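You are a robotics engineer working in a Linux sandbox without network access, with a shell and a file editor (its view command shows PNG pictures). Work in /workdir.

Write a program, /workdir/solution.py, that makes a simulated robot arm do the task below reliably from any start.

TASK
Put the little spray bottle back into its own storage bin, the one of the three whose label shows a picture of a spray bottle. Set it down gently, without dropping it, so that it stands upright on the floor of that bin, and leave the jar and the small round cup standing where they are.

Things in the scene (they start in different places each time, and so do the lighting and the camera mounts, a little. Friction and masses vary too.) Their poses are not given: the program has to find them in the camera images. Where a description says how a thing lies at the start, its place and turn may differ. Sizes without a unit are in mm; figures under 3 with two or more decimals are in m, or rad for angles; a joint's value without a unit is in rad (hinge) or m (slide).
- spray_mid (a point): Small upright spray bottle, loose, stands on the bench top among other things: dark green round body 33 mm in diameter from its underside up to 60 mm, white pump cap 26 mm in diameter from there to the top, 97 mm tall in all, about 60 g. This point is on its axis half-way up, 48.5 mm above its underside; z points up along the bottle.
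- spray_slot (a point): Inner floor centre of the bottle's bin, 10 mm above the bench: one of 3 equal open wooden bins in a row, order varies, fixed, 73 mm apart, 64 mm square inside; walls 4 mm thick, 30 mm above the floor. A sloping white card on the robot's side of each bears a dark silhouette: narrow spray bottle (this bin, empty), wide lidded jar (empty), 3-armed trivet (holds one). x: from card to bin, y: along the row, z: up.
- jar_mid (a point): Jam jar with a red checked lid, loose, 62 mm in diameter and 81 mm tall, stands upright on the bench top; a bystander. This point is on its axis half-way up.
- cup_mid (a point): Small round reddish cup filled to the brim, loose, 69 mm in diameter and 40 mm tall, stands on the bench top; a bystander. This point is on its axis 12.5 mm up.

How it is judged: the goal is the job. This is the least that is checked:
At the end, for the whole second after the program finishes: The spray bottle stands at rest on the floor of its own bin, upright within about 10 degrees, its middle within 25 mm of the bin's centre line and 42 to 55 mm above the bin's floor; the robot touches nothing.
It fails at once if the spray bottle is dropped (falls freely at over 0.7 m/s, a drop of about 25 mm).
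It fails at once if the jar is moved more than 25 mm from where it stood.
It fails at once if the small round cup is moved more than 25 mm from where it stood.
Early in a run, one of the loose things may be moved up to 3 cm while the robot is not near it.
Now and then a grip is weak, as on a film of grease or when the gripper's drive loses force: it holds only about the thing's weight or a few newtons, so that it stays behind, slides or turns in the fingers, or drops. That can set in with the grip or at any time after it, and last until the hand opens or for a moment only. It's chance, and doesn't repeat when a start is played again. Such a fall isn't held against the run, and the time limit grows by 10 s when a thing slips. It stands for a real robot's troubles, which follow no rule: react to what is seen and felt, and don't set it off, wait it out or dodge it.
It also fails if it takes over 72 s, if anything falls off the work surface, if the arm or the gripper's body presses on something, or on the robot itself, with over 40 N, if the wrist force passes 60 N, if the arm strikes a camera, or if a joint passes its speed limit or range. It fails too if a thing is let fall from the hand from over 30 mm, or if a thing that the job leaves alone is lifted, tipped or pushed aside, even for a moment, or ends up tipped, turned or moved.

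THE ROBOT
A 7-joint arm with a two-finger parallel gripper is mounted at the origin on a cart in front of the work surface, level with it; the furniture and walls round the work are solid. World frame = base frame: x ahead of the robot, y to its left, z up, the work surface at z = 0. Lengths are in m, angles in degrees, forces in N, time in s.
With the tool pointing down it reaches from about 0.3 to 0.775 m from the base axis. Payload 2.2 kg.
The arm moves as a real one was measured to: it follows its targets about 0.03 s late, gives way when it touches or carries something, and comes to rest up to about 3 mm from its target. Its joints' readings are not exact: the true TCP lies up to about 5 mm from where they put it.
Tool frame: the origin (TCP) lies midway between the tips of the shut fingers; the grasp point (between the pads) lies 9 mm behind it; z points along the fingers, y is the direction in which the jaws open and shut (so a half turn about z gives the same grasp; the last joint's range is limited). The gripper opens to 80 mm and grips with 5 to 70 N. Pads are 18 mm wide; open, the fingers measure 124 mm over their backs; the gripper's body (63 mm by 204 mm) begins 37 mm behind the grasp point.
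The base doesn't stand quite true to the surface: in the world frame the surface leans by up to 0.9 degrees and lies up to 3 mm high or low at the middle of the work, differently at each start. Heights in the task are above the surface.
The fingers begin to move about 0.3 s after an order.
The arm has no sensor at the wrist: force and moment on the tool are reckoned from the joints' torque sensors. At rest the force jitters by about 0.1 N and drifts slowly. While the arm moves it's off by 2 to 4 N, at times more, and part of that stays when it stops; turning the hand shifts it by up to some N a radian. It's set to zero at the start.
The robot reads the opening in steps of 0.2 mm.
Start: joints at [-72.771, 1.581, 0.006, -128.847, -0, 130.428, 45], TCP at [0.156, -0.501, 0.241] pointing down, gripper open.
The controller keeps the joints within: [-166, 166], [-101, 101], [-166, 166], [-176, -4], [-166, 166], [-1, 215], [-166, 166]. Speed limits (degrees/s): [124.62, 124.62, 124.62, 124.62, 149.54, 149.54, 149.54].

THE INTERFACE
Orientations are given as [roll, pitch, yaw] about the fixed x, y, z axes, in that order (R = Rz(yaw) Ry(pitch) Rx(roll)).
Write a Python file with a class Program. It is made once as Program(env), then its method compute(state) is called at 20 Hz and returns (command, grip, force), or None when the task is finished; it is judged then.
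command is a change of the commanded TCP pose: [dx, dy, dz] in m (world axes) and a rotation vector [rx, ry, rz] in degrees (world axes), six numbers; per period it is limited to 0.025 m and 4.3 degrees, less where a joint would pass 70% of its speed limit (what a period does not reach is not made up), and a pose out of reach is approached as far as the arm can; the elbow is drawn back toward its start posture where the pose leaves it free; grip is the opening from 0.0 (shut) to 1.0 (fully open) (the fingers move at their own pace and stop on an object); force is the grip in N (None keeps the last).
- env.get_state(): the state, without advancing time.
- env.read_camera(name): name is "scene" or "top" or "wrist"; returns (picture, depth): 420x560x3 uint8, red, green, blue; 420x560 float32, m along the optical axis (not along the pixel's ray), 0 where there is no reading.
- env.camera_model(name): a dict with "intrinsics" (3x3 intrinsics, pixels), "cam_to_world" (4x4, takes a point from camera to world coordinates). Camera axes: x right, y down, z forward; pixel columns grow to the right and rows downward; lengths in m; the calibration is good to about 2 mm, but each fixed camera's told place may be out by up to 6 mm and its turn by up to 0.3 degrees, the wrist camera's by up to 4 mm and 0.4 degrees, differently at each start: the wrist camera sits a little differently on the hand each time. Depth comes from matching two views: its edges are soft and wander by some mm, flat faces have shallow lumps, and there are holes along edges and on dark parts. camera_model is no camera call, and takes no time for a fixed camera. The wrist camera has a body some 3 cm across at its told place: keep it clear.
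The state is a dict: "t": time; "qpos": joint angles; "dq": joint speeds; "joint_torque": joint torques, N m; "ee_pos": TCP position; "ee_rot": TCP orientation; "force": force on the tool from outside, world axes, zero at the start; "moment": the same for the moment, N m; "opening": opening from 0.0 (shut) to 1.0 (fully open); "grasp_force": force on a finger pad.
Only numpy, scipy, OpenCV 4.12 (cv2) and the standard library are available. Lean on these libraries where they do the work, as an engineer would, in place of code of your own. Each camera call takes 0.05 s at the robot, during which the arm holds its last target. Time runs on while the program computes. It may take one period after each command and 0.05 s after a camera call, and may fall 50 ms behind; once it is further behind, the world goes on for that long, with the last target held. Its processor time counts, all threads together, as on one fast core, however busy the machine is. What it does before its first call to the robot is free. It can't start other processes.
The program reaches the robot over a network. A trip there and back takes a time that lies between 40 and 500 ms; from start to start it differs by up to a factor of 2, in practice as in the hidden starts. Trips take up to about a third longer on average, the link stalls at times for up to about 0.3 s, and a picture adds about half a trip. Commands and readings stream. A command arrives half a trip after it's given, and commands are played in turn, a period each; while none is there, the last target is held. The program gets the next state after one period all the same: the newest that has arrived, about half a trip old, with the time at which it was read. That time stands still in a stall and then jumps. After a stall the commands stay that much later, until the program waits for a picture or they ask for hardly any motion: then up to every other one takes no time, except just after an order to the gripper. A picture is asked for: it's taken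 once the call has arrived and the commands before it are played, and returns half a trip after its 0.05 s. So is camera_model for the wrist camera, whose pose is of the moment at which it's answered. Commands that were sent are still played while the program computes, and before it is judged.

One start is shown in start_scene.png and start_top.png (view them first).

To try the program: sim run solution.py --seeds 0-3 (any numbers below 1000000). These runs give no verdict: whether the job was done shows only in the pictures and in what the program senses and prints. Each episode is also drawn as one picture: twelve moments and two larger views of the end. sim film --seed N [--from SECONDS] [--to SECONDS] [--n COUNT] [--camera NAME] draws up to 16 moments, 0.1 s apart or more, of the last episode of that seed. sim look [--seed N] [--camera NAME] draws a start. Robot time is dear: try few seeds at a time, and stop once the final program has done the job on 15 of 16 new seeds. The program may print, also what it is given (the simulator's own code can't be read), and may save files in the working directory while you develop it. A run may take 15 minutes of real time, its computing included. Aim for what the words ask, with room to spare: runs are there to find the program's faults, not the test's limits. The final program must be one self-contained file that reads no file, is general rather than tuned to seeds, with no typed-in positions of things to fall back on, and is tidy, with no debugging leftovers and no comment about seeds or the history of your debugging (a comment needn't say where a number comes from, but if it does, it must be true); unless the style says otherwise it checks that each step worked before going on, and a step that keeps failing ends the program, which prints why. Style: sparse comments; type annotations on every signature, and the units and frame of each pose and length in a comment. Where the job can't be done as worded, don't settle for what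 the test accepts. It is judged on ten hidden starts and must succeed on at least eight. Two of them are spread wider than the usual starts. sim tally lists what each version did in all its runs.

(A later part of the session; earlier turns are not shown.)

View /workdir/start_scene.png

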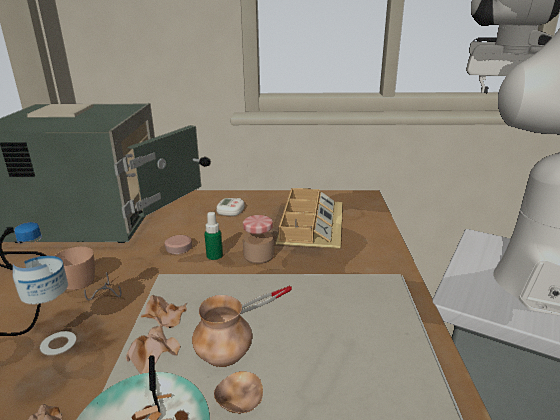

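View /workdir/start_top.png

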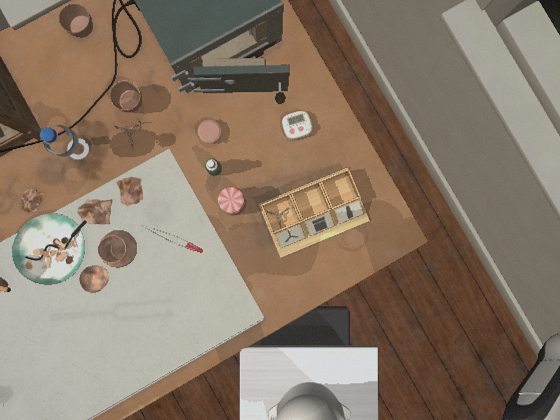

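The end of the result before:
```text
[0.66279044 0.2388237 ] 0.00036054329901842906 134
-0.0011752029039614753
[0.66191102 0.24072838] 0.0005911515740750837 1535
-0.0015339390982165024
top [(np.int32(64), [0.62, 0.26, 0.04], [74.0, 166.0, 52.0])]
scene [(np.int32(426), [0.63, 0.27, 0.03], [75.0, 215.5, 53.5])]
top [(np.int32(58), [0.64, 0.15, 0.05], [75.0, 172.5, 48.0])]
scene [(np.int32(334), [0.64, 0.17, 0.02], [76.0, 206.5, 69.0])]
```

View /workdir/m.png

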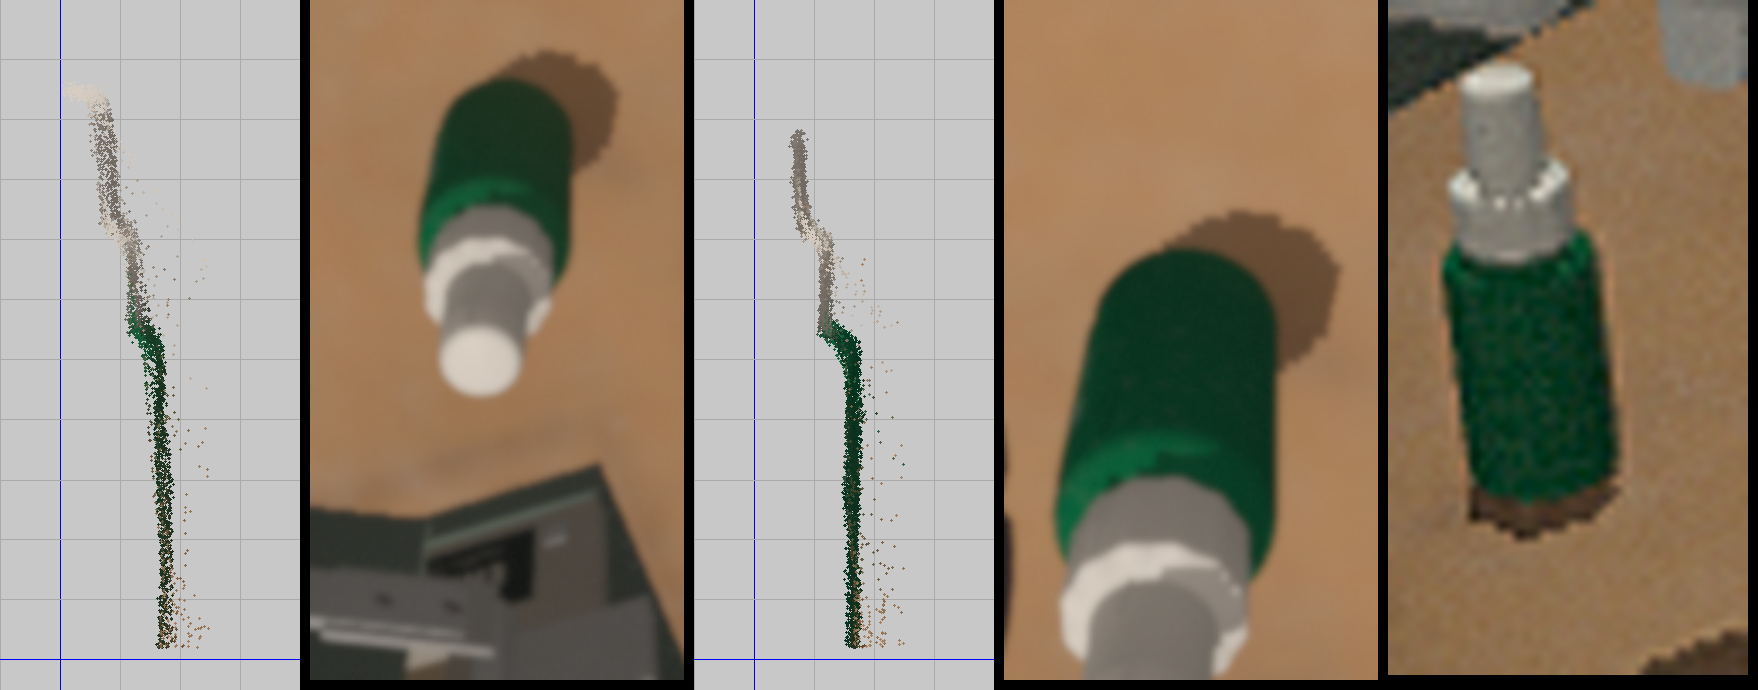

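```bash
cd /workdir; cat > solution.py <<'E'
"""Put the spray bottle upright into the bin whose label shows a spray bottle.

Lengths are in m, angles in rad, forces in N and times in s, unless a comment says otherwise.
Frames:
  world   the robot's base: x ahead, y left, z up
  tool    origin at the TCP, z along the fingers, y along the jaws' travel
  rack    origin on the bench under the middle bin's centre, x from card to bin, y along the row
  bottle  origin at the centre of its underside; s runs up its axis, r away from the axis
A pose is the TCP's [x, y, z, yaw, a, b] in the world frame: the tool points down, is turned by
yaw about world z and then tilted by the rotation vector (a, b, 0) about its own axes.
"""
from dataclasses import dataclass
from itertools import permutations, product
from typing import Any, Callable, Generator, Optional

import cv2
import numpy as np
from scipy import ndimage
from scipy.optimize import least_squares
from scipy.spatial import cKDTree
from scipy.spatial.transform import Rotation

Array = np.ndarray
Steps = Generator[Array, None, Any]  # yields one motion command per period

PERIOD = 0.05
UP = np.array([0.0, 0.0, 1.0])
DOWNWARD = Rotation.from_euler("x", np.pi)

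# Arm: modified Denavit-Hartenberg rows (a in m, d in m, alpha in rad); flange to TCP in m.
LINKS = [(0, 0.333, 0), (0, 0, -np.pi / 2), (0, 0.316, np.pi / 2), (0.0825, 0, np.pi / 2),
         (-0.0825, 0.384, -np.pi / 2), (0, 0, np.pi / 2), (0.088, 0, np.pi / 2)]
TOOL_LENGTH = 0.2192
JOINT_LOW = np.radians([-160, -95, -160, -171, -158, 5, -158])
JOINT_HIGH = np.radians([160, 95, 160, -15, 158, 208, 158])
SPEED, CARRY_SPEED, CREEP_SPEED = 0.22, 0.14, 0.008  # m/s, mean
TURN_RATE, JOINT_RATE = 0.9, 0.9  # rad/s, mean

# Gripper: lengths in m, tool frame.
FULL_OPENING, WORK_OPENING, EMPTY_OPENING = 0.080, 0.054, 0.010
PAD_DEPTH, PAD_HALF_WIDTH = 0.009, 0.009
BACK_OFF = 0.070
GRIP_FORCE, TOUCH_FORCE, KNOCK_FORCE = 30.0, 4.0, 20.0

# Bottle: outlines as (r, s) and lengths in m, bottle frame.
BODY_OUTLINE = np.array([(0, 0), (0.0165, 0), (0.0165, 0.054), (0.0125, 0.0575)])
CAP_OUTLINE = np.array([(0.0123, 0.0575), (0.0123, 0.072), (0.0077, 0.073), (0.0077, 0.097), (0, 0.097)])
BOTTLE_LENGTH, BOTTLE_RADIUS, BODY_MIDDLE = 0.097, 0.0165, 0.028
GRASP_HEIGHTS = (0.072, 0.084)
SLIP_LIMIT = 0.006

# Rack: lengths in m, rack frame.
BIN_PITCH, BIN_HALF, WALL, FLOOR, RIM = 0.073, 0.032, 0.004, 0.010, 0.040
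CARD_X, CARD_Z, CARD_HALF = (-0.070, -0.040), (0.015, 0.034), 0.029
PLATE_X, PLATE_Z = -0.092, 0.006

# Height map: extent and cell size in m, world frame.
MAP_LOW, MAP_HIGH, CELL = np.array([0.24, -0.44]), np.array([0.92, 0.60]), 0.004
LOW_THINGS, TALL_THINGS = 0.012, 0.115  # m above the bench; anything taller is furniture
TRANSIT_HEIGHT = 0.13  # m, world z of the empty hand's TCP

ATTEMPTS = 5


class Failure(Exception):
    """The job cannot go on."""


class Setback(Exception):
    """This try at moving the bottle did not work."""


def unit(vector: Array) -> Array:
    return vector / np.linalg.norm(vector)


def angle_between(a: Array, b: Array) -> float:
    return float(np.arccos(np.clip(a @ b, -1, 1)))


def swing(source: Array, target: Array) -> Rotation:
    """The smallest rotation that takes one direction to another."""
    return Rotation.align_vectors(target, source)[0]


def attitude(pose: Array) -> Rotation:
    """Tool-to-world rotation of one pose or of a row of poses."""
    tilt = np.concatenate([pose[..., 4:], np.zeros_like(pose[..., :1])], axis=-1)
    return Rotation.from_rotvec(pose[..., 3:4] * UP) * DOWNWARD * Rotation.from_rotvec(tilt)


def make_pose(position: Array, turn: Rotation, near_yaw: Optional[float] = None) -> Array:
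    """Pose of a TCP position (m, world); by default its yaw suits the last joint's range."""
    level = swing(turn.apply(UP), -UP) * turn
    ahead = level.apply([1, 0, 0])
    if near_yaw is None:
        near_yaw = np.arctan2(position[1], position[0]) + np.pi / 4
    yaw = near_yaw + (np.arctan2(ahead[1], ahead[0]) - near_yaw + np.pi) % (2 * np.pi) - np.pi
    return np.r_[position, yaw, (level.inv() * turn).as_rotvec()[:2]]


def shifted(pose: Array, offset: Array) -> Array:
    """The pose moved by an offset in m, world frame."""
    return pose + np.r_[offset, 0, 0, 0]


def backed_off(pose: Array) -> Array:
    return shifted(pose, -BACK_OFF * attitude(pose).apply(UP))


def between(start: Array, goal: Array, shares: Array, bow: float = 0.0) -> Array:
    """Poses on the way from start to goal, bowed to the left by `bow` (m, world) half-way."""
    poses = start + shares[:, None] * (goal - start)
    if bow:
        poses[:, :3] += np.sin(np.pi * shares)[:, None] * bow * unit(np.cross(UP, goal[:3] - start[:3]))
    return poses


def link_frames(joints: Array) -> Array:
    """The seven link frames as 4x4 matrices (m, world)."""
    frame, frames = np.eye(4), []
    for (a, d, alpha), q in zip(LINKS, joints):
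        ca, sa, cq, sq = np.cos(alpha), np.sin(alpha), np.cos(q), np.sin(q)
        frame = frame @ np.array([[cq, -sq, 0, a], [sq * ca, cq * ca, -sa, -d * sa],
                                  [sq * sa, cq * sa, ca, d * ca], [0, 0, 0, 1]])
        frames.append(frame)
    return np.array(frames)


def solve_joints(pose: Array, guess: Optional[Array] = None) -> Optional[Array]:
    """Joint angles for a pose with the elbow in its start plane, or None if out of range."""
    if guess is None:
        bearing = np.arctan2(pose[1], pose[0])
        guess = np.array([bearing, 0.2, 0, -2.2, 0, 2.4, bearing + np.pi / 4 - pose[3]])
    joints, free = guess.copy(), [0, 1, 3, 4, 5, 6]
    wanted = (attitude(pose) * Rotation.from_euler("z", np.pi / 4)).as_matrix()
    for _ in range(40):
        frames = link_frames(joints)
        axes, origins = frames[:, :3, 2], frames[:, :3, 3]
        tcp = origins[6] + TOOL_LENGTH * axes[6]
        error = np.r_[pose[:3] - tcp, cv2.Rodrigues(wanted @ frames[6, :3, :3].T)[0].ravel()]
        if np.abs(error).max() < 1e-3:
            return joints if np.all((joints > JOINT_LOW) & (joints < JOINT_HIGH)) else None
        jacobian = np.vstack([np.cross(axes, tcp - origins).T, axes.T])[:, free]
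        step = np.linalg.lstsq(jacobian, error, rcond=1e-3)[0]
        joints[free] += step * min(1.0, 0.4 / np.abs(step).max())
    return None


def hand_spheres(opening: float) -> Array:
    """Rows of (x, y, z, radius) in m, tool frame, that cover fingers, body, camera and wrist."""
    half = opening / 2
    tips = [(x, side * (half + y), z, 0.004)
            for x, side, y, z in product((-0.005, 0.005), (-1, 1), (0.004, 0.011), (-0.004, -0.014))]
    fingers = [(0, side * (half + 0.013), z, 0.013) for side, z in product((-1, 1), (-0.027, -0.040))]
    face = [(x, y, -0.058, 0.012) for x, y in product((-0.02, 0.02), np.linspace(-0.09, 0.09, 11))]
    body = [(0, y, -0.082, 0.034) for y in np.linspace(-0.07, 0.07, 5)]
    camera = [(0.068, -0.008, -0.095, 0.027), (0.045, 0, -0.095, 0.022)]
    wrist = [(0, 0, z, 0.055) for z in (-0.14, -0.18, -0.22, -0.26)]
    return np.array(tips + fingers + face + body + camera + wrist)


@dataclass
class Bottle:
    """Centre of the underside (m) and unit axis; world frame, or tool frame when named `held`."""
    base: Array
    axis: Array

    def at(self, s: float) -> Array:
        return self.base + s * self.axis

    def in_tool(self, pose: Array) -> "Bottle":
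        back = attitude(pose).inv()
        return Bottle(back.apply(self.base - pose[:3]), back.apply(self.axis))

    def in_world(self, pose: Array) -> "Bottle":
        turn = attitude(pose)
        return Bottle(pose[:3] + turn.apply(self.base), turn.apply(self.axis))

    def spheres(self) -> Array:
        return np.array([np.r_[self.at(s), 0.019] for s in (0.010, 0.030, 0.050)])

    def outline_distance(self, points: Array, outline: Array) -> Array:
        """Distance (m) of points, in this bottle's parent frame, from a part of its surface."""
        offset = points - self.base
        s = offset @ self.axis
        r = np.sqrt(np.maximum((offset ** 2).sum(1) - s ** 2, 0))
        edge = np.diff(outline, axis=0)
        dr, ds = r[:, None] - outline[:-1, 0], s[:, None] - outline[:-1, 1]
        along = np.clip((dr * edge[:, 0] + ds * edge[:, 1]) / (edge ** 2).sum(1), 0, 1)
        return np.hypot(dr - along * edge[:, 0], ds - along * edge[:, 1]).min(1)


class View:
    """One picture, with a point (m, world) for each pixel; `camera` is camera-to-world."""

    def __init__(self, picture: Array, depth: Array, intrinsics: Array, camera: Array) -> None:
        self.picture, self.depth, self.intrinsics, self.camera = picture, depth, intrinsics, camera
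        self.hsv = cv2.cvtColor(picture, cv2.COLOR_RGB2HSV)
        rows, columns = np.indices(depth.shape)
        rays = np.dstack([columns, rows, np.ones_like(rows)]) @ np.linalg.inv(intrinsics).T
        self.points = (rays * depth[..., None]) @ camera[:3, :3].T + camera[:3, 3]
        self.valid = depth > 0

    def drop_hand_and_edges(self, pose: Array) -> None:
        local = (self.points - pose[:3]) @ attitude(pose).as_matrix()
        hand = self.valid & (local[..., 2] < 0.004) & (np.abs(local[..., 0]) < 0.03) & (self.depth < 0.15)
        spread = cv2.morphologyEx(self.depth, cv2.MORPH_GRADIENT, np.ones((3, 3), np.uint8))
        self.valid &= (spread < 0.04 * self.depth) & (cv2.dilate(hand.astype(np.uint8), np.ones((9, 9))) == 0)

    def brightness_at(self, points: Array) -> Array:
        """Grey value where a 2-D array of points (m, world) appears; 0 outside the picture."""
        pixels = (points - self.camera[:3, 3]) @ self.camera[:3, :3] @ self.intrinsics.T
        grey = cv2.cvtColor(self.picture, cv2.COLOR_RGB2GRAY).astype(np.float32)
        return cv2.remap(grey, (pixels[..., :2] / pixels[..., 2:]).astype(np.float32), None, cv2.INTER_LINEAR)


def over_map(points: Array) -> Array:
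    return np.all((points[..., :2] > MAP_LOW) & (points[..., :2] < MAP_HIGH - CELL), axis=-1)


def height_above(plane: Array, points: Array) -> Array:
    """Height (m) of world points above the plane z = plane . (x, y, 1)."""
    return points[..., 2] - points[..., :2] @ plane[:2] - plane[2]


def fit_bench(view: View) -> Array:
    points = view.points[view.valid & over_map(view.points) & (np.abs(view.points[..., 2]) < 0.025)][::23]
    if len(points) < 200:
        raise Failure("the bench is not in view")
    start = np.array([0, 0, np.median(points[:, 2])])
    return least_squares(height_above, start, args=(points,), loss="cauchy", f_scale=0.001).x


def finger_offset(view: View, pose: Array) -> Array:
    """How far (m, tool frame) the wrist camera sees the open fingers from where they are."""
    local = (view.points[view.valid] - pose[:3]) @ attitude(pose).as_matrix()
    pads = local[(np.abs(local[:, 2] + 0.011) < 0.005) & (np.abs(local[:, 0] - PAD_HALF_WIDTH) < 0.008)]
    if len(pads) < 200:
        return np.zeros(3)
    front = pads[np.abs(pads[:, 0] - np.percentile(pads[:, 0], 70)) < 0.001]
    left, right = front[front[:, 1] > 0, 1], front[front[:, 1] < 0, 1]
    if min(len(left), len(right)) < 50:
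        return np.zeros(3)
    middle = (np.percentile(left, 10) + np.percentile(right, 90)) / 2
    return np.clip([np.median(front[:, 0]) - PAD_HALF_WIDTH, middle, 0], -0.005, 0.005)


def green_body(view: View) -> Optional[Array]:
    """Mask of the largest dark green patch that has the size of the bottle's body."""
    green = cv2.inRange(view.hsv, (55, 125, 12), (95, 255, 255))
    green = cv2.morphologyEx(green, cv2.MORPH_CLOSE, np.ones((3, 3), np.uint8))
    count, labels, stats, _ = cv2.connectedComponentsWithStats(green)
    best, best_area = None, 6e-5  # m^2, across the line of sight
    for label in np.flatnonzero(stats[1:count, cv2.CC_STAT_AREA] >= 12) + 1:
        mask = (labels == label) & view.valid
        points = view.points[mask]
        if len(points) < 6:
            continue
        centre = np.median(points, axis=0)
        area = stats[label, cv2.CC_STAT_AREA] * (np.median(view.depth[mask]) / view.intrinsics[0, 0]) ** 2
        compact = np.percentile(np.linalg.norm(points - centre, axis=1), 70) < 0.05
        if compact and over_map(centre) and -0.02 < centre[2] < 0.25 and best_area < area < 0.003:
            best, best_area = mask, area
    return best


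def spot_bottle(view: View) -> Optional[Array]:
    """Rough centre (m, world) of the bottle's body, from a fixed camera."""
    mask = green_body(view)
    if mask is None:
        return None
    centre = np.median(view.points[mask], axis=0)
    return centre + 0.012 * unit((centre - view.camera[:3, 3]) * [1, 1, 0])


def thinned(points: Array, count: int) -> Array:
    return points[np.random.default_rng(0).permutation(len(points))[:count]]


def refine_bottle(start: Bottle, body: Array, cap: Array, scale: float) -> tuple[Bottle, float]:
    """Fit the bottle's surface to body and cap points; `scale` (m) is the scatter allowed."""
    across = swing(UP, start.axis).as_matrix()[:, :2]

    def varied(change: Array) -> Bottle:
        axis = unit(start.axis + across @ change[3:] / BODY_MIDDLE)
        return Bottle(start.at(BODY_MIDDLE) + change[:3] - BODY_MIDDLE * axis, axis)

    def misfit(change: Array) -> Array:
        bottle = varied(change)
        return np.r_[bottle.outline_distance(body, BODY_OUTLINE),
                     np.minimum(bottle.outline_distance(cap, CAP_OUTLINE), 3 * scale), 0.05 * change]

    fit = least_squares(misfit, np.zeros(5), loss="cauchy", f_scale=scale, x_scale=0.005, ftol=1e-3, max_nfev=25)
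    return varied(fit.x), fit.cost


def measure_bottle(view: View) -> Optional[Bottle]:
    """The bottle as the wrist camera sees it, whether it stands, leans or lies."""
    mask = green_body(view)
    if mask is None or mask.sum() < 150:
        return None
    body = thinned(view.points[mask], 200)
    centre = body.mean(0) + 0.010 * unit(body.mean(0) - view.camera[:3, 3])
    white = view.points[view.valid & (view.hsv[..., 1] < 70) & (view.hsv[..., 2] > 55)]
    cap = thinned(white[(np.linalg.norm(white - centre, axis=1) < 0.08) & (white[:, 2] > centre[2] - 0.012)], 250)
    axes = [UP] + [unit(np.array([np.cos(a), np.sin(a), rise]))
                   for a, rise in zip(np.arange(12) * np.pi / 6, [0, 0.7] * 6)]
    fits = [refine_bottle(Bottle(centre - BODY_MIDDLE * axis, axis), body, cap, 0.004) for axis in axes]
    bottle, _ = refine_bottle(fits[np.argmin([cost for _, cost in fits])][0], body, cap, 0.001)
    fitting = np.median(bottle.outline_distance(body, BODY_OUTLINE)) < 0.002
    return bottle if fitting and (bottle.outline_distance(cap, CAP_OUTLINE) < 0.003).sum() >= 8 else None


def measure_held(view: View, expected: Bottle) -> Optional[Bottle]:
    """The bottle below the fingers; they hide its cap, so the body's end fixes its place."""
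    mask = green_body(view)
    if mask is None or mask.sum() < 150:
        return None
    points = view.points[mask]
    bottle, _ = refine_bottle(expected, thinned(points, 400), np.empty((0, 3)), 0.001)
    if np.median(bottle.outline_distance(points, BODY_OUTLINE)) > 0.002:
        return None
    return Bottle(bottle.at(np.percentile((points - bottle.base) @ bottle.axis, 0.5) - 0.001), bottle.axis)


def rack_height(x: Array, y: Array) -> Array:
    """Height (m) of the rack's top above the bench at x, y (m, rack frame)."""
    across = np.abs(y - BIN_PITCH * np.clip(np.round(y / BIN_PITCH), -1, 1))
    row, outer = across < BIN_PITCH / 2, BIN_HALF + WALL
    return np.select(
        [(np.abs(x) < BIN_HALF) & (across < BIN_HALF), row & (np.abs(x) < outer),
         (across < CARD_HALF) & (x > CARD_X[0]) & (x < 0), row & (x > PLATE_X) & (x < 0)],
        [FLOOR, RIM, np.interp(x, CARD_X, CARD_Z), PLATE_Z], 0.0)


def to_rack(rack: Array, points: Array) -> tuple[Array, Array]:
    """Rack-frame x, y (m) of world points; `rack` is its (x, y, yaw) in the world frame."""
    dx, dy = points[..., 0] - rack[0], points[..., 1] - rack[1]
    cos, sin = np.cos(rack[2]), np.sin(rack[2])
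    return cos * dx + sin * dy, cos * dy - sin * dx


def from_rack(rack: Array, plane: Array, x: Array, y: Array, height: Array) -> Array:
    """World points (m) at x, y, height (m, rack frame)."""
    cos, sin = np.cos(rack[2]), np.sin(rack[2])
    wx, wy = rack[0] + cos * x - sin * y, rack[1] + sin * x + cos * y
    return np.stack([wx, wy, height + plane[0] * wx + plane[1] * wy + plane[2]], axis=-1)


def search_rack(heights: Array) -> Array:
    """Rough (x, y, yaw) of the rack (m, rad, world) in a height map."""
    reach = 36  # cells
    offsets = np.moveaxis(np.mgrid[-reach:reach + 1, -reach:reach + 1], 0, -1) * CELL
    field = np.pad(np.clip(heights, 0, 0.045), reach).astype(np.float32)
    best, best_score = np.zeros(3), -1.0
    for yaw in np.radians(np.arange(-90, 91, 5)):
        x, y = to_rack(np.array([0, 0, yaw]), offsets)
        template = ndimage.gaussian_filter(rack_height(x, y), 1.0).astype(np.float32)
        inside = ((x > -0.10) & (x < 0.05) & (np.abs(y) < 0.125)).astype(np.float32)
        misfit = cv2.matchTemplate(field, template, cv2.TM_SQDIFF, mask=inside)
        score = 1 - misfit.min() / ((template * inside) ** 2).sum()
        if score > best_score:
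            cell = np.array(np.unravel_index(misfit.argmin(), misfit.shape))
            best, best_score = np.r_[MAP_LOW + (cell + 0.5) * CELL, yaw], score
    if best_score < 0.6:
        raise Failure("the bins are not to be seen from above")
    return best


def refine_rack(view: View, plane: Array, rack: Array) -> tuple[Array, float]:
    """The rack's (x, y, yaw) (m, rad, world) fitted to a view, and the share of points that agree."""
    x, y = to_rack(rack, view.points)
    points = thinned(view.points[view.valid & (x > -0.11) & (x < 0.06) & (np.abs(y) < 0.135)], 6000)
    heights = height_above(plane, points)
    model = rack_height(*np.mgrid[-150:151, -150:151] / 1000)

    def misfit(place: Array, surface: Array) -> Array:
        cells = np.array(to_rack(place, points)) * 1000 + 150
        return ndimage.map_coordinates(surface, cells, order=1) - heights

    for blur in (5.0, 2.0):  # mm
        fit = least_squares(misfit, rack, args=(ndimage.gaussian_filter(model, blur),), loss="soft_l1",
                            f_scale=0.004, x_scale=[0.01, 0.01, 0.1], max_nfev=20)
        rack = fit.x
    return rack, float(np.mean(np.abs(fit.fun) < 0.006))


def label_scores(view: View, plane: Array, rack: Array) -> Array:
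    """Correlation of each card (rows) with the bottle, jar and trivet silhouettes (columns)."""
    u, v = np.mgrid[-17:18, -27:28]  # mm from the card's centre, along rack x and y
    arms = np.zeros(u.shape, np.uint8)
    for tip in ((27, 32), (12, 10), (42, 10)):
        cv2.line(arms, (27, 18), tip, 1, 2)
    shapes = [(np.abs(u) <= 14) & (np.abs(v) <= np.where(u < 1, 6, 4)), (np.abs(u) <= 13) & (np.abs(v) <= 14), arms]
    templates = [cv2.GaussianBlur(shape.astype(np.float32), (0, 0), 1.2)[4:-4, 4:-4] for shape in shapes]
    scores = np.zeros((3, 3))
    for index in range(3):
        x = np.mean(CARD_X) + u / 1000
        card = from_rack(rack, plane, x, (index - 1) * BIN_PITCH + v / 1000, np.interp(x, CARD_X, CARD_Z))
        shade = np.log(view.brightness_at(card) + 5)
        ink = cv2.morphologyEx(shade, cv2.MORPH_BLACKHAT, np.ones((1, 39), np.uint8))  # ignores shadows' edges
        scores[index] = [cv2.matchTemplate(ink, t, cv2.TM_CCOEFF_NORMED).max() for t in templates]
    return scores


def bottle_card(scores: Array) -> tuple[int, float]:
    """The card that shows the bottle, and its lead over the best reading that disagrees."""
    readings = sorted((scores[order, range(3)].sum(), order[0]) for order in permutations(range(3)))
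    total, card = readings[-1]
    return card, total - max(other for other, rival in readings if rival != card)


class Scene:
    """What stands on the bench, as heights (m above the bench) over a grid in the world frame."""

    def __init__(self, top: View) -> None:
        self.plane = fit_bench(top)
        shape = np.round((MAP_HIGH - MAP_LOW) / CELL).astype(int)
        self.centres = MAP_LOW + (np.moveaxis(np.indices(shape), 0, -1) + 0.5) * CELL
        self.heights = np.zeros(shape)
        self.rack_heights = np.zeros(shape)
        self.add(top)
        self.furniture = np.where(self.heights > TALL_THINGS, self.heights, 0)
        self.tree: Optional[cKDTree] = None

    def bench_z(self, point: Array) -> float:
        return float(point[:2] @ self.plane[:2] + self.plane[2])

    def add(self, view: View) -> None:
        points = view.points[view.valid & over_map(view.points)]
        seen = np.full(self.heights.shape, -np.inf)
        cells = ((points[:, :2] - MAP_LOW) / CELL).astype(int)
        np.maximum.at(seen, tuple(cells.T), height_above(self.plane, points))
        self.heights = np.where(np.isfinite(seen), np.clip(seen, 0, 0.6), self.heights)
        self.tree = None

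    def level(self, view: View) -> None:
        """Follow the few mm by which the bench seems to rise and sink as the arm moves."""
        heights = height_above(self.plane, view.points[view.valid][::11])
        heights = heights[np.abs(heights) < 0.005]
        if len(heights) > 1000:
            self.plane[2] += np.percentile(heights, 40)

    def erase(self, bottle: Bottle, radius: float) -> None:
        """Take the bottle, and all within `radius` (m) of its axis, off the map."""
        for s in np.linspace(0, BOTTLE_LENGTH - 0.008, 10):
            self.heights[np.linalg.norm(self.centres - bottle.at(s)[:2], axis=-1) < radius] = 0
        self.tree = None

    def relief(self) -> Array:
        return np.maximum.reduce([self.heights, self.furniture, self.rack_heights])

    def obstacles(self) -> cKDTree:
        """Points (world x, y and height above the bench, m) on the tops and sides of all things."""
        if self.tree is None:
            relief = self.relief()
            foot = ndimage.minimum_filter(relief, 3)
            layers = [np.c_[self.centres[relief > LOW_THINGS], relief[relief > LOW_THINGS]]]
            for height in np.arange(LOW_THINGS, 0.4, 0.008):
                side = self.centres[(foot < height) & (relief > height)]
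                layers.append(np.c_[side, np.full(len(side), height)])
            self.tree = cKDTree(np.vstack(layers))
        return self.tree

    def gaps(self, centres: Array, radii: Array) -> Array:
        """Gap (m) between spheres (m, world) and all things; negative for one below the bench."""
        heights = height_above(self.plane, centres)
        queries = np.concatenate([centres[..., :2], heights[..., None]], axis=-1)
        gaps = self.obstacles().query(queries, distance_upper_bound=0.1)[0] - radii
        return np.where(heights < radii + 0.001, -1.0, gaps)

    def clearance(self, poses: Array, spheres: Array) -> float:
        """Least gap (m) that spheres (m, tool frame) keep over a row of poses."""
        centres = np.einsum("nij,kj->nki", attitude(poses).as_matrix(), spheres[:, :3]) + poses[:, None, :3]
        return float(self.gaps(centres, spheres[:, 3]).min())

    def follow(self, poses: Array) -> Optional[Array]:
        """Joint angles along a row of poses, or None if the arm cannot follow it freely."""
        track, joints = [], None
        for pose in poses:
            joints = solve_joints(pose, joints)
            if joints is None:
                return None
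            elbow, wrist = link_frames(joints)[3:5, :3, 3]
            forearm = wrist + np.array([0, 0.25, 0.5])[:, None] * (elbow - wrist)
            if np.hypot(*wrist[:2]) < 0.22 or self.gaps(forearm, np.full(3, 0.07)).min() < 0:
                return None
            track.append(joints)
        return np.array(track)

    def cluttered_share(self, points: Array) -> float:
        cells = ((points[:, :2] - MAP_LOW) / CELL).T
        wide = ndimage.maximum_filter(self.relief(), 11)
        return float(np.mean(ndimage.map_coordinates(wide, cells, order=0) > LOW_THINGS))


def crowding(gap: float) -> float:
    """Cost of passing things at a gap (m); as a guide, a turn of 1 rad costs 0.3."""
    return np.inf if gap < 0.002 else 150 * max(0.0, 0.022 - gap)


def ranked(options: list[tuple[float, Any]]) -> list[Any]:
    costs = np.array([cost for cost, _ in options])
    return [options[i][1] for i in np.argsort(costs, kind="stable") if np.isfinite(costs[i])]


def plan_view(scene: Scene, target: Array, height: float, yaw: float) -> Array:
    """A pose `height` (m) over a point (m, world) that shows it to the wrist camera."""
    options = []
    for rise, turn in product((0, 0.05, 0.10), np.radians(np.arange(0, 360, 20))):
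        position = np.r_[target[:2] + 0.015 * np.array([np.cos(yaw + turn), np.sin(yaw + turn)]), height + rise]
        pose = make_pose(position, Rotation.from_euler("z", yaw + turn) * DOWNWARD)
        gap = scene.clearance(pose[None], hand_spheres(FULL_OPENING))
        options.append((crowding(gap) + 0.3 * abs(pose[3] - yaw) + 10 * rise, pose))
    for pose in ranked(options):
        if scene.follow(pose[None]) is not None:
            return pose
    raise Failure("there is no free place to look from")


def plan_places(scene: Scene, held: Bottle, slot: Array, yaw: float) -> Generator[Array, None, None]:
    """Poses, best first, that stand the held bottle on `slot` (m, world)."""
    options, hand = [], hand_spheres(WORK_OPENING)
    for heading in yaw + np.radians(np.arange(0, 360, 15)):
        turn = Rotation.from_euler("z", heading) * DOWNWARD * swing(held.axis, -UP)
        pose = make_pose(slot - turn.apply(held.base), turn)
        gap = scene.clearance(between(pose, backed_off(pose), np.linspace(0, 1, 3)), hand)
        options.append((crowding(gap) + 0.3 * abs(pose[3] - yaw), pose))
    for pose in ranked(options):
        if scene.follow(np.array([pose, backed_off(pose), shifted(pose, 0.06 * UP)])) is not None:
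            yield pose


def plan_grasp(scene: Scene, bottle: Bottle, slot: Array, yaw: float) -> Array:
    """A pose that grips the cap and from which the bottle can be stood on `slot` (m, world)."""
    options, hand = [], hand_spheres(WORK_OPENING)
    upright = angle_between(bottle.axis, UP) < 0.2
    frame = swing(UP, UP if upright else bottle.axis)
    level_roll = np.arctan2(bottle.axis[1], bottle.axis[0])
    rolls = (yaw if upright else level_roll) + np.radians(np.arange(0, 360, 15))
    leans = np.radians([0, 15, 30] if upright else [0, 15, 30, 45, 60, -45, -60])
    for s, roll, lean in product(GRASP_HEIGHTS, rolls, leans):
        turn = frame * Rotation.from_euler("z", roll) * DOWNWARD * Rotation.from_euler("y", -lean)
        pointing = turn.apply(UP)
        slant = angle_between(pointing, -UP)
        if slant > np.radians(52):
            continue
        position = bottle.at(s) + PAD_DEPTH * pointing
        position[2] = max(position[2], scene.bench_z(position) + 0.004 + PAD_HALF_WIDTH * np.sin(slant))
        pose = make_pose(position, turn)
        gap = scene.clearance(between(pose, backed_off(pose), np.linspace(0, 1, 4)), hand)
        cost = 0.3 * abs(pose[3] - yaw) + 2 * abs(lean) + 2 * slant + 2 * (lean < 0) + 100 * (s - GRASP_HEIGHTS[0])
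        options.append((crowding(gap) + cost + 6 * abs(turn.apply([0, 1, 0])[2]), pose))
    for pose in ranked(options)[:40]:
        if scene.follow(np.array([pose, backed_off(pose)])) is None:
            continue
        if next(plan_places(scene, bottle.in_tool(pose), slot, pose[3]), None) is not None:
            return pose
    raise Failure("there is no free way to grip the bottle where it is")


def plan_route(scene: Scene, start: Array, goal: Array, held: Optional[Bottle]) -> Optional[list[tuple]]:
    """Legs (goal pose, bow in m, joint travel in rad) that go up, across and down, or None."""
    spheres = hand_spheres(WORK_OPENING if held else FULL_OPENING)
    across = np.linalg.norm(goal[:2] - start[:2])
    lowest = goal[2] if held or across < 0.02 else max(goal[2], TRANSIT_HEIGHT)
    shares = np.linspace(0, 1, 25)
    options = []
    for rise, bow in product(np.arange(0, 0.21, 0.025), (0, -0.05, 0.05, -0.1, 0.1) if across > 0.08 else (0,)):
        first, last = start.copy(), goal.copy()
        first[2], last[2] = max(start[2], lowest + rise), lowest + rise
        poses = between(first, last, shares, bow)
        cost = 12 * rise + 3 * abs(bow)
        if held:
            cost += crowding(scene.clearance(poses, held.spheres()) + 0.004)
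            cost += 5 * across * scene.cluttered_share(poses)
        cost += crowding(scene.clearance(poses, spheres))
        options.append((cost, (first, last, bow)))
    for first, last, bow in ranked(options)[:15]:
        track = scene.follow(between(first, last, shares[::2], bow))
        if track is not None:
            travel = np.abs(np.diff(track, axis=0)).max() * (len(track) - 1)
            return [(first, 0.0, 0.0), (last, bow, travel), (goal, 0.0, 0.0)]
    return None


class Program:
    def __init__(self, env: Any) -> None:
        self.env = env
        self.state: dict = {}
        self.pose = np.zeros(6)  # where the commands given so far lead
        self.opening = FULL_OPENING  # m, ordered
        self.holding = False
        self.mount = np.eye(4)  # wrist camera to tool frame, m
        self.intrinsics = np.eye(3)
        self.slot = np.zeros(3)  # m, world: floor centre of the bottle's bin
        self.scene: Scene
        self.steps = self.run()

    def compute(self, state: dict) -> Optional[tuple[Array, float, float]]:
        self.state = state
        try:
            command = next(self.steps, None)
        except Failure as failure:
            print(f"Stopped: {failure}.")
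            return None
        return None if command is None else (command, self.opening / FULL_OPENING, GRIP_FORCE)

    def measured_pose(self) -> Array:
        turn = Rotation.from_euler("xyz", self.state["ee_rot"], degrees=True)
        return make_pose(np.array(self.state["ee_pos"]), turn, self.pose[3])

    def measured_opening(self) -> float:
        return self.state["opening"] * FULL_OPENING

    def step_to(self, pose: Array) -> Steps:
        turn = attitude(pose) * attitude(self.pose).inv()
        command = np.r_[pose[:3] - self.pose[:3], turn.as_rotvec(degrees=True)]
        self.pose = pose
        yield command
        if self.holding and self.measured_opening() < EMPTY_OPENING:
            raise Setback("the bottle slid out of the fingers")

    def pause(self, seconds: float) -> Steps:
        for _ in range(round(seconds / PERIOD)):
            yield from self.step_to(self.pose)

    def wait_for(self, condition: Callable[[], bool], seconds: float) -> Steps:
        for _ in range(round(seconds / PERIOD)):
            if condition():
                return True
            yield from self.step_to(self.pose)
        return False

    def glide(self, goal: Array, speed: float, bow: float = 0.0, travel: float = 0.0) -> Steps:
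        """Move smoothly to a pose at a mean speed in m/s; for bow and travel see plan_route."""
        length = np.hypot(np.linalg.norm(goal[:3] - self.pose[:3]), 2.3 * bow)
        turn = np.linalg.norm(goal[3:] - self.pose[3:])
        if length < 0.0005 and turn < 0.003:
            return
        seconds = max(length / speed, turn / TURN_RATE, travel / JOINT_RATE, 3.5 * np.sqrt(length), 0.2)
        phase = np.linspace(0, np.pi, int(seconds / PERIOD) + 2)[1:]
        force = np.array(self.state["force"])
        for pose in between(self.pose, goal, (1 - np.cos(phase)) / 2, bow):
            yield from self.step_to(pose)
            if np.linalg.norm(self.state["force"] - force) > KNOCK_FORCE:
                yield from self.give_way()
                raise Setback("the hand met something")

    def give_way(self) -> Steps:
        """Take the target back to where the hand was last read to be."""
        for pose in between(self.pose, self.measured_pose(), np.linspace(0, 1, 7)[1:]):
            yield from self.step_to(pose)

    def travel(self, goals: Any, held: Optional[Bottle] = None) -> Steps:
        """Go to the first of some poses to which there is a free route."""
        for goal in goals:
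            route = plan_route(self.scene, self.pose, goal, held)
            if route is not None:
                for pose, bow, travel in route:
                    yield from self.glide(pose, CARRY_SPEED if held else SPEED, bow, travel)
                return
        raise Setback("no free route was found")

    def fixed_view(self, name: str) -> View:
        picture, depth = self.env.read_camera(name)
        model = self.env.camera_model(name)
        return View(picture, cv2.medianBlur(depth, 5), model["intrinsics"], model["cam_to_world"])

    def hand_frame(self) -> Array:
        frame = np.eye(4)
        frame[:3, :3], frame[:3, 3] = attitude(self.pose).as_matrix(), self.pose[:3]
        return frame

    def catch_up(self) -> None:
        """After a camera call the arm has played all commands: carry on from where it is."""
        self.state = self.env.get_state()
        self.pose = self.measured_pose()

    def look(self, calibrate: bool = False) -> Steps:
        yield from self.pause(0.3)
        picture, depth = self.env.read_camera("wrist")
        self.catch_up()
        if calibrate:
            raw = View(picture, depth, self.intrinsics, self.hand_frame() @ self.mount)
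            self.mount[:3, 3] -= finger_offset(raw, self.pose)
        view = View(picture, depth, self.intrinsics, self.hand_frame() @ self.mount)
        view.drop_hand_and_edges(self.pose)
        return view

    def look_for_bottle(self) -> Steps:
        view = yield from self.look()
        self.scene.level(view)
        self.scene.add(view)
        bottle = measure_bottle(view)
        if bottle is not None:
            self.scene.erase(bottle, 0.025)
        return bottle

    def survey(self) -> Steps:
        """Map the bench and find the bottle's bin; returns a rough Bottle, or None."""
        top = self.fixed_view("top")
        model = self.env.camera_model("wrist")
        self.catch_up()
        self.intrinsics, self.mount = model["intrinsics"], np.linalg.inv(self.hand_frame()) @ model["cam_to_world"]
        scene = self.scene = Scene(top)
        rack, _ = refine_rack(top, scene.plane, search_rack(scene.heights))
        from_above = label_scores(top, scene.plane, rack)
        slot, yaw, bottle = from_rack(rack, scene.plane, 0.0, 0.0, FLOOR), 0.0, None
        spot = spot_bottle(top)
        if spot is not None:
            bottle = Bottle(np.r_[spot[:2], scene.bench_z(spot)], UP)
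            scene.erase(bottle, 0.036)
            yaw = plan_grasp(scene, bottle, slot, yaw)[3]
        for turn in (0.0, 0.8, -0.8):
            middle = from_rack(rack, scene.plane, -0.025, 0.0, 0.0)
            yield from self.travel([plan_view(scene, middle, 0.21, yaw + turn)])
            view = yield from self.look(calibrate=turn == 0.0)
            scene.plane = fit_bench(view)
            rack, agreement = refine_rack(view, scene.plane, rack)
            card, lead = bottle_card(label_scores(view, scene.plane, rack) + 0.5 * from_above)
            if agreement > 0.6 and lead > 0.25:
                scene.rack_heights = rack_height(*to_rack(rack, scene.centres))
                self.slot = from_rack(rack, scene.plane, 0.0, (card - 1) * BIN_PITCH, FLOOR)
                print(f"The bottle's bin is the {('right', 'middle', 'left')[card]} one.")
                return bottle
        raise Failure("the bins' labels cannot be read with confidence")

    def find_bottle(self) -> Steps:
        """Look from here, then from higher up, then where a fixed camera shows the bottle."""
        bottle = yield from self.look_for_bottle()
        for camera in ("wrist", "scene", "top"):
            if bottle is not None:
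                return bottle
            if camera == "top":
                yield from self.travel([plan_view(self.scene, np.array([0.25, -0.33]), 0.25, self.pose[3])])
            spot = self.pose[:3] if camera == "wrist" else spot_bottle(self.fixed_view(camera))
            if spot is not None:
                yield from self.travel([plan_view(self.scene, spot, 0.22, self.pose[3])])
                bottle = yield from self.look_for_bottle()
        if bottle is None:
            raise Failure("the bottle is nowhere to be seen")
        return bottle

    def approach(self, bottle: Bottle) -> Steps:
        """Hover before the bottle until a fresh look confirms the grasp; returns both."""
        grasp = plan_grasp(self.scene, bottle, self.slot, self.pose[3])
        for _ in range(4):
            yield from self.travel([backed_off(grasp)])
            bottle = yield from self.find_bottle()
            grasp = plan_grasp(self.scene, bottle, self.slot, self.pose[3])
            change = backed_off(grasp) - self.pose
            if np.linalg.norm(change[:3]) < 0.02 and np.linalg.norm(change[3:]) < 0.3:
                return bottle, grasp
        raise Setback("the bottle does not keep still")

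    def fingers_stopped(self) -> bool:
        return self.state["grasp_force"] > 0.7 * GRIP_FORCE or self.measured_opening() < EMPTY_OPENING

    def fingers_open(self) -> bool:
        return self.measured_opening() > WORK_OPENING - 0.004

    def check_grip(self, held: Bottle) -> Steps:
        """Where the bottle is in the hand now (tool frame)."""
        view = yield from self.look()
        if held.axis[0] > 0.3:  # its body points away from the camera, behind the fingers
            return held
        bottle = measure_held(view, held.in_world(self.pose))
        if bottle is None:
            raise Setback("the bottle is not to be seen in the hand")
        return bottle.in_tool(self.pose)

    def pick(self, bottle: Bottle, grasp: Array) -> Steps:
        """Grip and lift the bottle; returns it in the tool frame."""
        yield from self.glide(backed_off(grasp), SPEED)
        yield from self.glide(grasp, 0.06)
        self.opening = 0.0
        yield from self.wait_for(self.fingers_stopped, 2.5)
        if not EMPTY_OPENING < self.measured_opening() < 2 * BOTTLE_RADIUS + 0.004:
            raise Setback("the fingers did not close on the bottle")
        self.holding = True
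        expected = bottle.in_tool(grasp)
        yield from self.glide(shifted(grasp, 0.016 * UP), 0.03)
        held = yield from self.check_grip(expected)
        slip = (expected.base - held.base) @ expected.axis
        if slip > SLIP_LIMIT or self.state["grasp_force"] < 0.5 * GRIP_FORCE:
            yield from self.touch_down(held.in_world(self.pose).base[2] - bottle.base[2])
            raise Setback("the grip is too weak")
        return held

    def touch_down(self, gap: float) -> Steps:
        """Lower the bottle through a gap (m) until it is felt to rest; returns whether it was."""
        lowest = self.pose[2] - gap - 0.008
        yield from self.glide(shifted(self.pose, -max(gap - 0.008, 0) * UP), 0.05)
        forces = []
        while self.pose[2] > lowest or len(forces) < 60:
            sink = CREEP_SPEED * PERIOD if self.pose[2] > lowest else 0.0
            yield from self.step_to(shifted(self.pose, -sink * UP))
            forces.append(self.state["force"][2])
            if len(forces) > 8 and min(forces[-2:]) > np.median(forces) + TOUCH_FORCE:
                yield from self.give_way()
                return True
        return False

    def place(self, held: Bottle) -> Steps:
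        above = (RIM - FLOOR + 0.028) * UP
        places = plan_places(self.scene, held, self.slot, self.pose[3])
        yield from self.travel((shifted(pose, above) for pose in places), held)
        for _ in range(3):
            held = yield from self.check_grip(held)
            pose = next(plan_places(self.scene, held, self.slot, self.pose[3]), None)
            if pose is None:
                raise Setback("the bottle has turned too far in the fingers")
            gap = held.in_world(self.pose).base[2] - self.slot[2]
            if gap < 0.002:
                return
            yield from self.travel([shifted(pose, gap * UP)])
            if (yield from self.touch_down(gap)):
                return
        raise Setback("the bottle does not reach the bin's floor")

    def let_go(self) -> Steps:
        self.holding, self.opening = False, WORK_OPENING
        if not (yield from self.wait_for(self.fingers_open, 3.0)):
            raise Failure("the fingers do not open")
        yield from self.glide(backed_off(self.pose), 0.08)

    def stowed(self, bottle: Bottle) -> bool:
        offset = bottle.base - self.slot  # m, world
        return angle_between(bottle.axis, UP) < 0.12 and np.hypot(*offset[:2]) < 0.02 and abs(offset[2]) < 0.007

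    def run(self) -> Steps:
        try:
            bottle = yield from self.survey()
        except Setback as setback:
            raise Failure(f"the bins cannot be reached: {setback}") from setback
        self.opening = WORK_OPENING
        for attempt in range(1, ATTEMPTS + 1):
            try:
                if bottle is None:
                    bottle = yield from self.find_bottle()
                bottle, grasp = yield from self.approach(bottle)
                held = yield from self.pick(bottle, grasp)
                yield from self.place(held)
            except Setback as setback:
                print(f"Try {attempt}: {setback}.")
            yield from self.let_go()
            bottle = yield from self.find_bottle()
            if self.stowed(bottle):
                print("The bottle stands in its bin.")
                return
        raise Failure(f"the bottle is not in its bin after {ATTEMPTS} tries")
E
cat > devtail.py <<'E'

import pickle as _pk, time as _time
_Base = Program
def _wrap(name, show):
    f = globals()[name]
    def g(*a, **k):
        t=_time.process_time(); r = f(*a, **k)
        print(f"  [{_P.state.get('t',0):.1f}] {name} {(_time.process_time()-t):.2f}s", show(r, a)); return r
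    globals()[name] = g
_b = lambda r,a: None if r is None else ((r.base*1e3).round(1).tolist(), r.axis.round(3).tolist())
_p = lambda p: np.r_[p[:3]*1e3, np.degrees(p[3:])].round(0).tolist()
_wrap('measure_bottle', _b)
_wrap('measure_held', lambda r,a: (_b(r and r.in_tool(_P.pose),0), 'exp', _b(a[1].in_tool(_P.pose),0), 'open',round(_P.measured_opening()*1e3,1), round(_P.state['grasp_force'],1)))
_wrap('finger_offset', lambda r,a: (r*1e3).round(1))
_wrap('refine_rack', lambda r,a: (r[0].round(3), round(r[1],2)))
_wrap('bottle_card', lambda r,a: (r[0], round(r[1],2)))
_wrap('plan_grasp', lambda r,a: (_p(r), round(1e3*a[0].clearance(between(r,backed_off(r),np.linspace(0,1,4)),hand_spheres(WORK_OPENING)))))
_wrap('plan_route', lambda r,a: r and (_p(r[1][0]), r[1][1]))
class _Env:
    def __init__(s, e): s.e=e; s.pics=[]
    def __getattr__(s, n): return getattr(s.e, n)
    def read_camera(s, n):
        r = s.e.read_camera(n); s.pics.append((n, *r, s.e.get_state(), s.e.camera_model(n) if n!='wrist' else None)); return r
class Program(_Base):
    def __init__(s, env):
        global _P; _P = s
        super().__init__(_Env(env)); s.log=[]
    def save(s):
        fn=f'data/r_{_time.time_ns()}.pk'; print(fn, 'slot', s.slot.round(4))
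        _pk.dump((s.log, s.env.pics, s.mount, s.intrinsics, s.slot), open(fn,'wb'))
    def compute(s, st):
        try: r = super().compute(st)
        except Exception: s.save(); raise
        s.log.append((st, s.pose.copy(), s.opening))
        if r is None or (st['t']>70 and len(s.log)%20==0): s.save()
        return r
E
cat > off.py <<'E'
import pickle,glob,time,numpy as np,cv2
from solution import *
np.set_printoptions(precision=3,suppress=True)
for f in sorted(glob.glob('data/p0*')):
    d=pickle.load(open(f,'rb'));r,dep,m=d['top'];t=time.time()
    top=View(r,cv2.medianBlur(dep,5),m['intrinsics'],m['cam_to_world']);sc=Scene(top);rk=search_rack(sc.heights);print(rk,time.time()-t)
    rk,a=refine_rack(top,sc.plane,rk);print(rk,a,time.time()-t);s=label_scores(top,sc.plane,rk);print(s,bottle_card(s))
    sp=spot_bottle(top);b=Bottle(np.r_[sp[:2],sc.bench_z(sp)],UP);sc.erase(b,.036)
    g=plan_grasp(sc,b,from_rack(rk,sc.plane,0.,0.,.01),0.);print(sp,g,time.time()-t)
    st=d['st'];p=make_pose(st['ee_pos'],Rotation.from_euler('xyz',st['ee_rot'],degrees=True))
    print(plan_route(sc,p,plan_view(sc,rk,.21,g[3]),None),time.time()-t)
cv2.imwrite('m.png',cv2.resize(cv2.applyColorMap(np.clip(sc.relief()*1000,0,255).astype('u1')[::-1,::-1],cv2.COLORMAP_TURBO),None,fx=4,fy=4,interpolation=0))
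log,pics=pickle.load(open(glob.glob('data/p1*')[0],'rb'))
for i in (1,2,3,4):
    r,dep,m,st=pics[i];p=make_pose(st['ee_pos'],Rotation.from_euler('xyz',st['ee_rot'],degrees=True));v=View(r,dep,m['intrinsics'],m['cam_to_world'])
    print(finger_offset(v,p)*1e3);v.drop_hand_and_edges(p);t=time.time();pl=fit_bench(v);print(pl)
    if i<3:
        rk,a=refine_rack(v,pl,np.array([.48,-.035,.4]));print(rk,a);s=label_scores(v,pl,rk);print(s,bottle_card(s))
    print(measure_bottle(v),time.time()-t)
E
python3 off.py
```

View /workdir/m.png

```text
[ 0.486 -0.026  0.436] 1.1887893676757812
[ 0.486 -0.026  0.437] 0.813 1.265350103378296
[[0.983 0.487 0.425]
 [0.443 0.334 0.96 ]
 [0.52  0.929 0.376]] (0, np.float64(0.9038685262203217))
[0.63  0.265 0.032] [ 0.63   0.265  0.063  2.356 -0.    -0.   ] 2.2143797874450684
[(array([ 0.155, -0.501,  0.24 , -1.27 ,  0.   , -0.002]), 0.0, 0.0), (array([ 0.476, -0.016,  0.21 ,  2.356, -0.   , -0.   ]), 0, np.float64(2.7107449637542564)), (array([ 0.476, -0.016,  0.21 ,  2.356, -0.   , -0.   ]), 0.0, 0.0)] 2.460192918777466
[0.502 0.046 0.175] 1.1120285987854004
[0.5   0.044 0.176] 0.7891666666666667 1.1984763145446777
[[0.469 0.368 0.966]
 [0.977 0.493 0.445]
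 [0.529 0.929 0.371]] (1, np.float64(0.8840295970439911))
[0.652 0.156 0.053] [ 0.652  0.156  0.066  2.88  -0.     0.   ] 1.593346118927002
[(array([ 0.155, -0.501,  0.24 , -1.27 ,  0.   , -0.002]), 0.0, 0.0), (array([ 0.485,  0.048,  0.21 ,  2.88 , -0.   ,  0.   ]), 0, np.float64(3.1676723932590356)), (array([ 0.485,  0.048,  0.21 ,  2.88 , -0.   ,  0.   ]), 0.0, 0.0)] 1.7544984817504883
[-1.728 -3.144  0.   ]
[-0.015 -0.006  0.008]
[ 0.489 -0.038  0.433] 0.8875
[[0.977 0.483 0.43 ]
 [0.377 0.291 0.949]
 [0.49  0.817 0.366]] (0, np.float64(0.8210626840591431))
None 0.13383936882019043
[-1.704 -3.151  0.   ]
[-0.014 -0.006  0.007]
[ 0.488 -0.037  0.432] 0.8718333333333333
[[0.969 0.478 0.416]
 [0.315 0.207 0.894]
 [0.524 0.893 0.388]] (0, np.float64(0.8592590093612671))
None 0.1113440990447998
[-1.767 -3.131  0.   ]
[-0.018 -0.007  0.012]
Bottle(base=array([ 0.662,  0.238, -0.002]), axis=array([0.007, 0.028, 1.   ])) 0.3791956901550293
[-1.802 -2.898  0.   ]
[-0.019 -0.003  0.012]
Bottle(base=array([ 0.662,  0.241, -0.002]), axis=array([ 0.006, -0.001,  1.   ])) 0.33303093910217285
```

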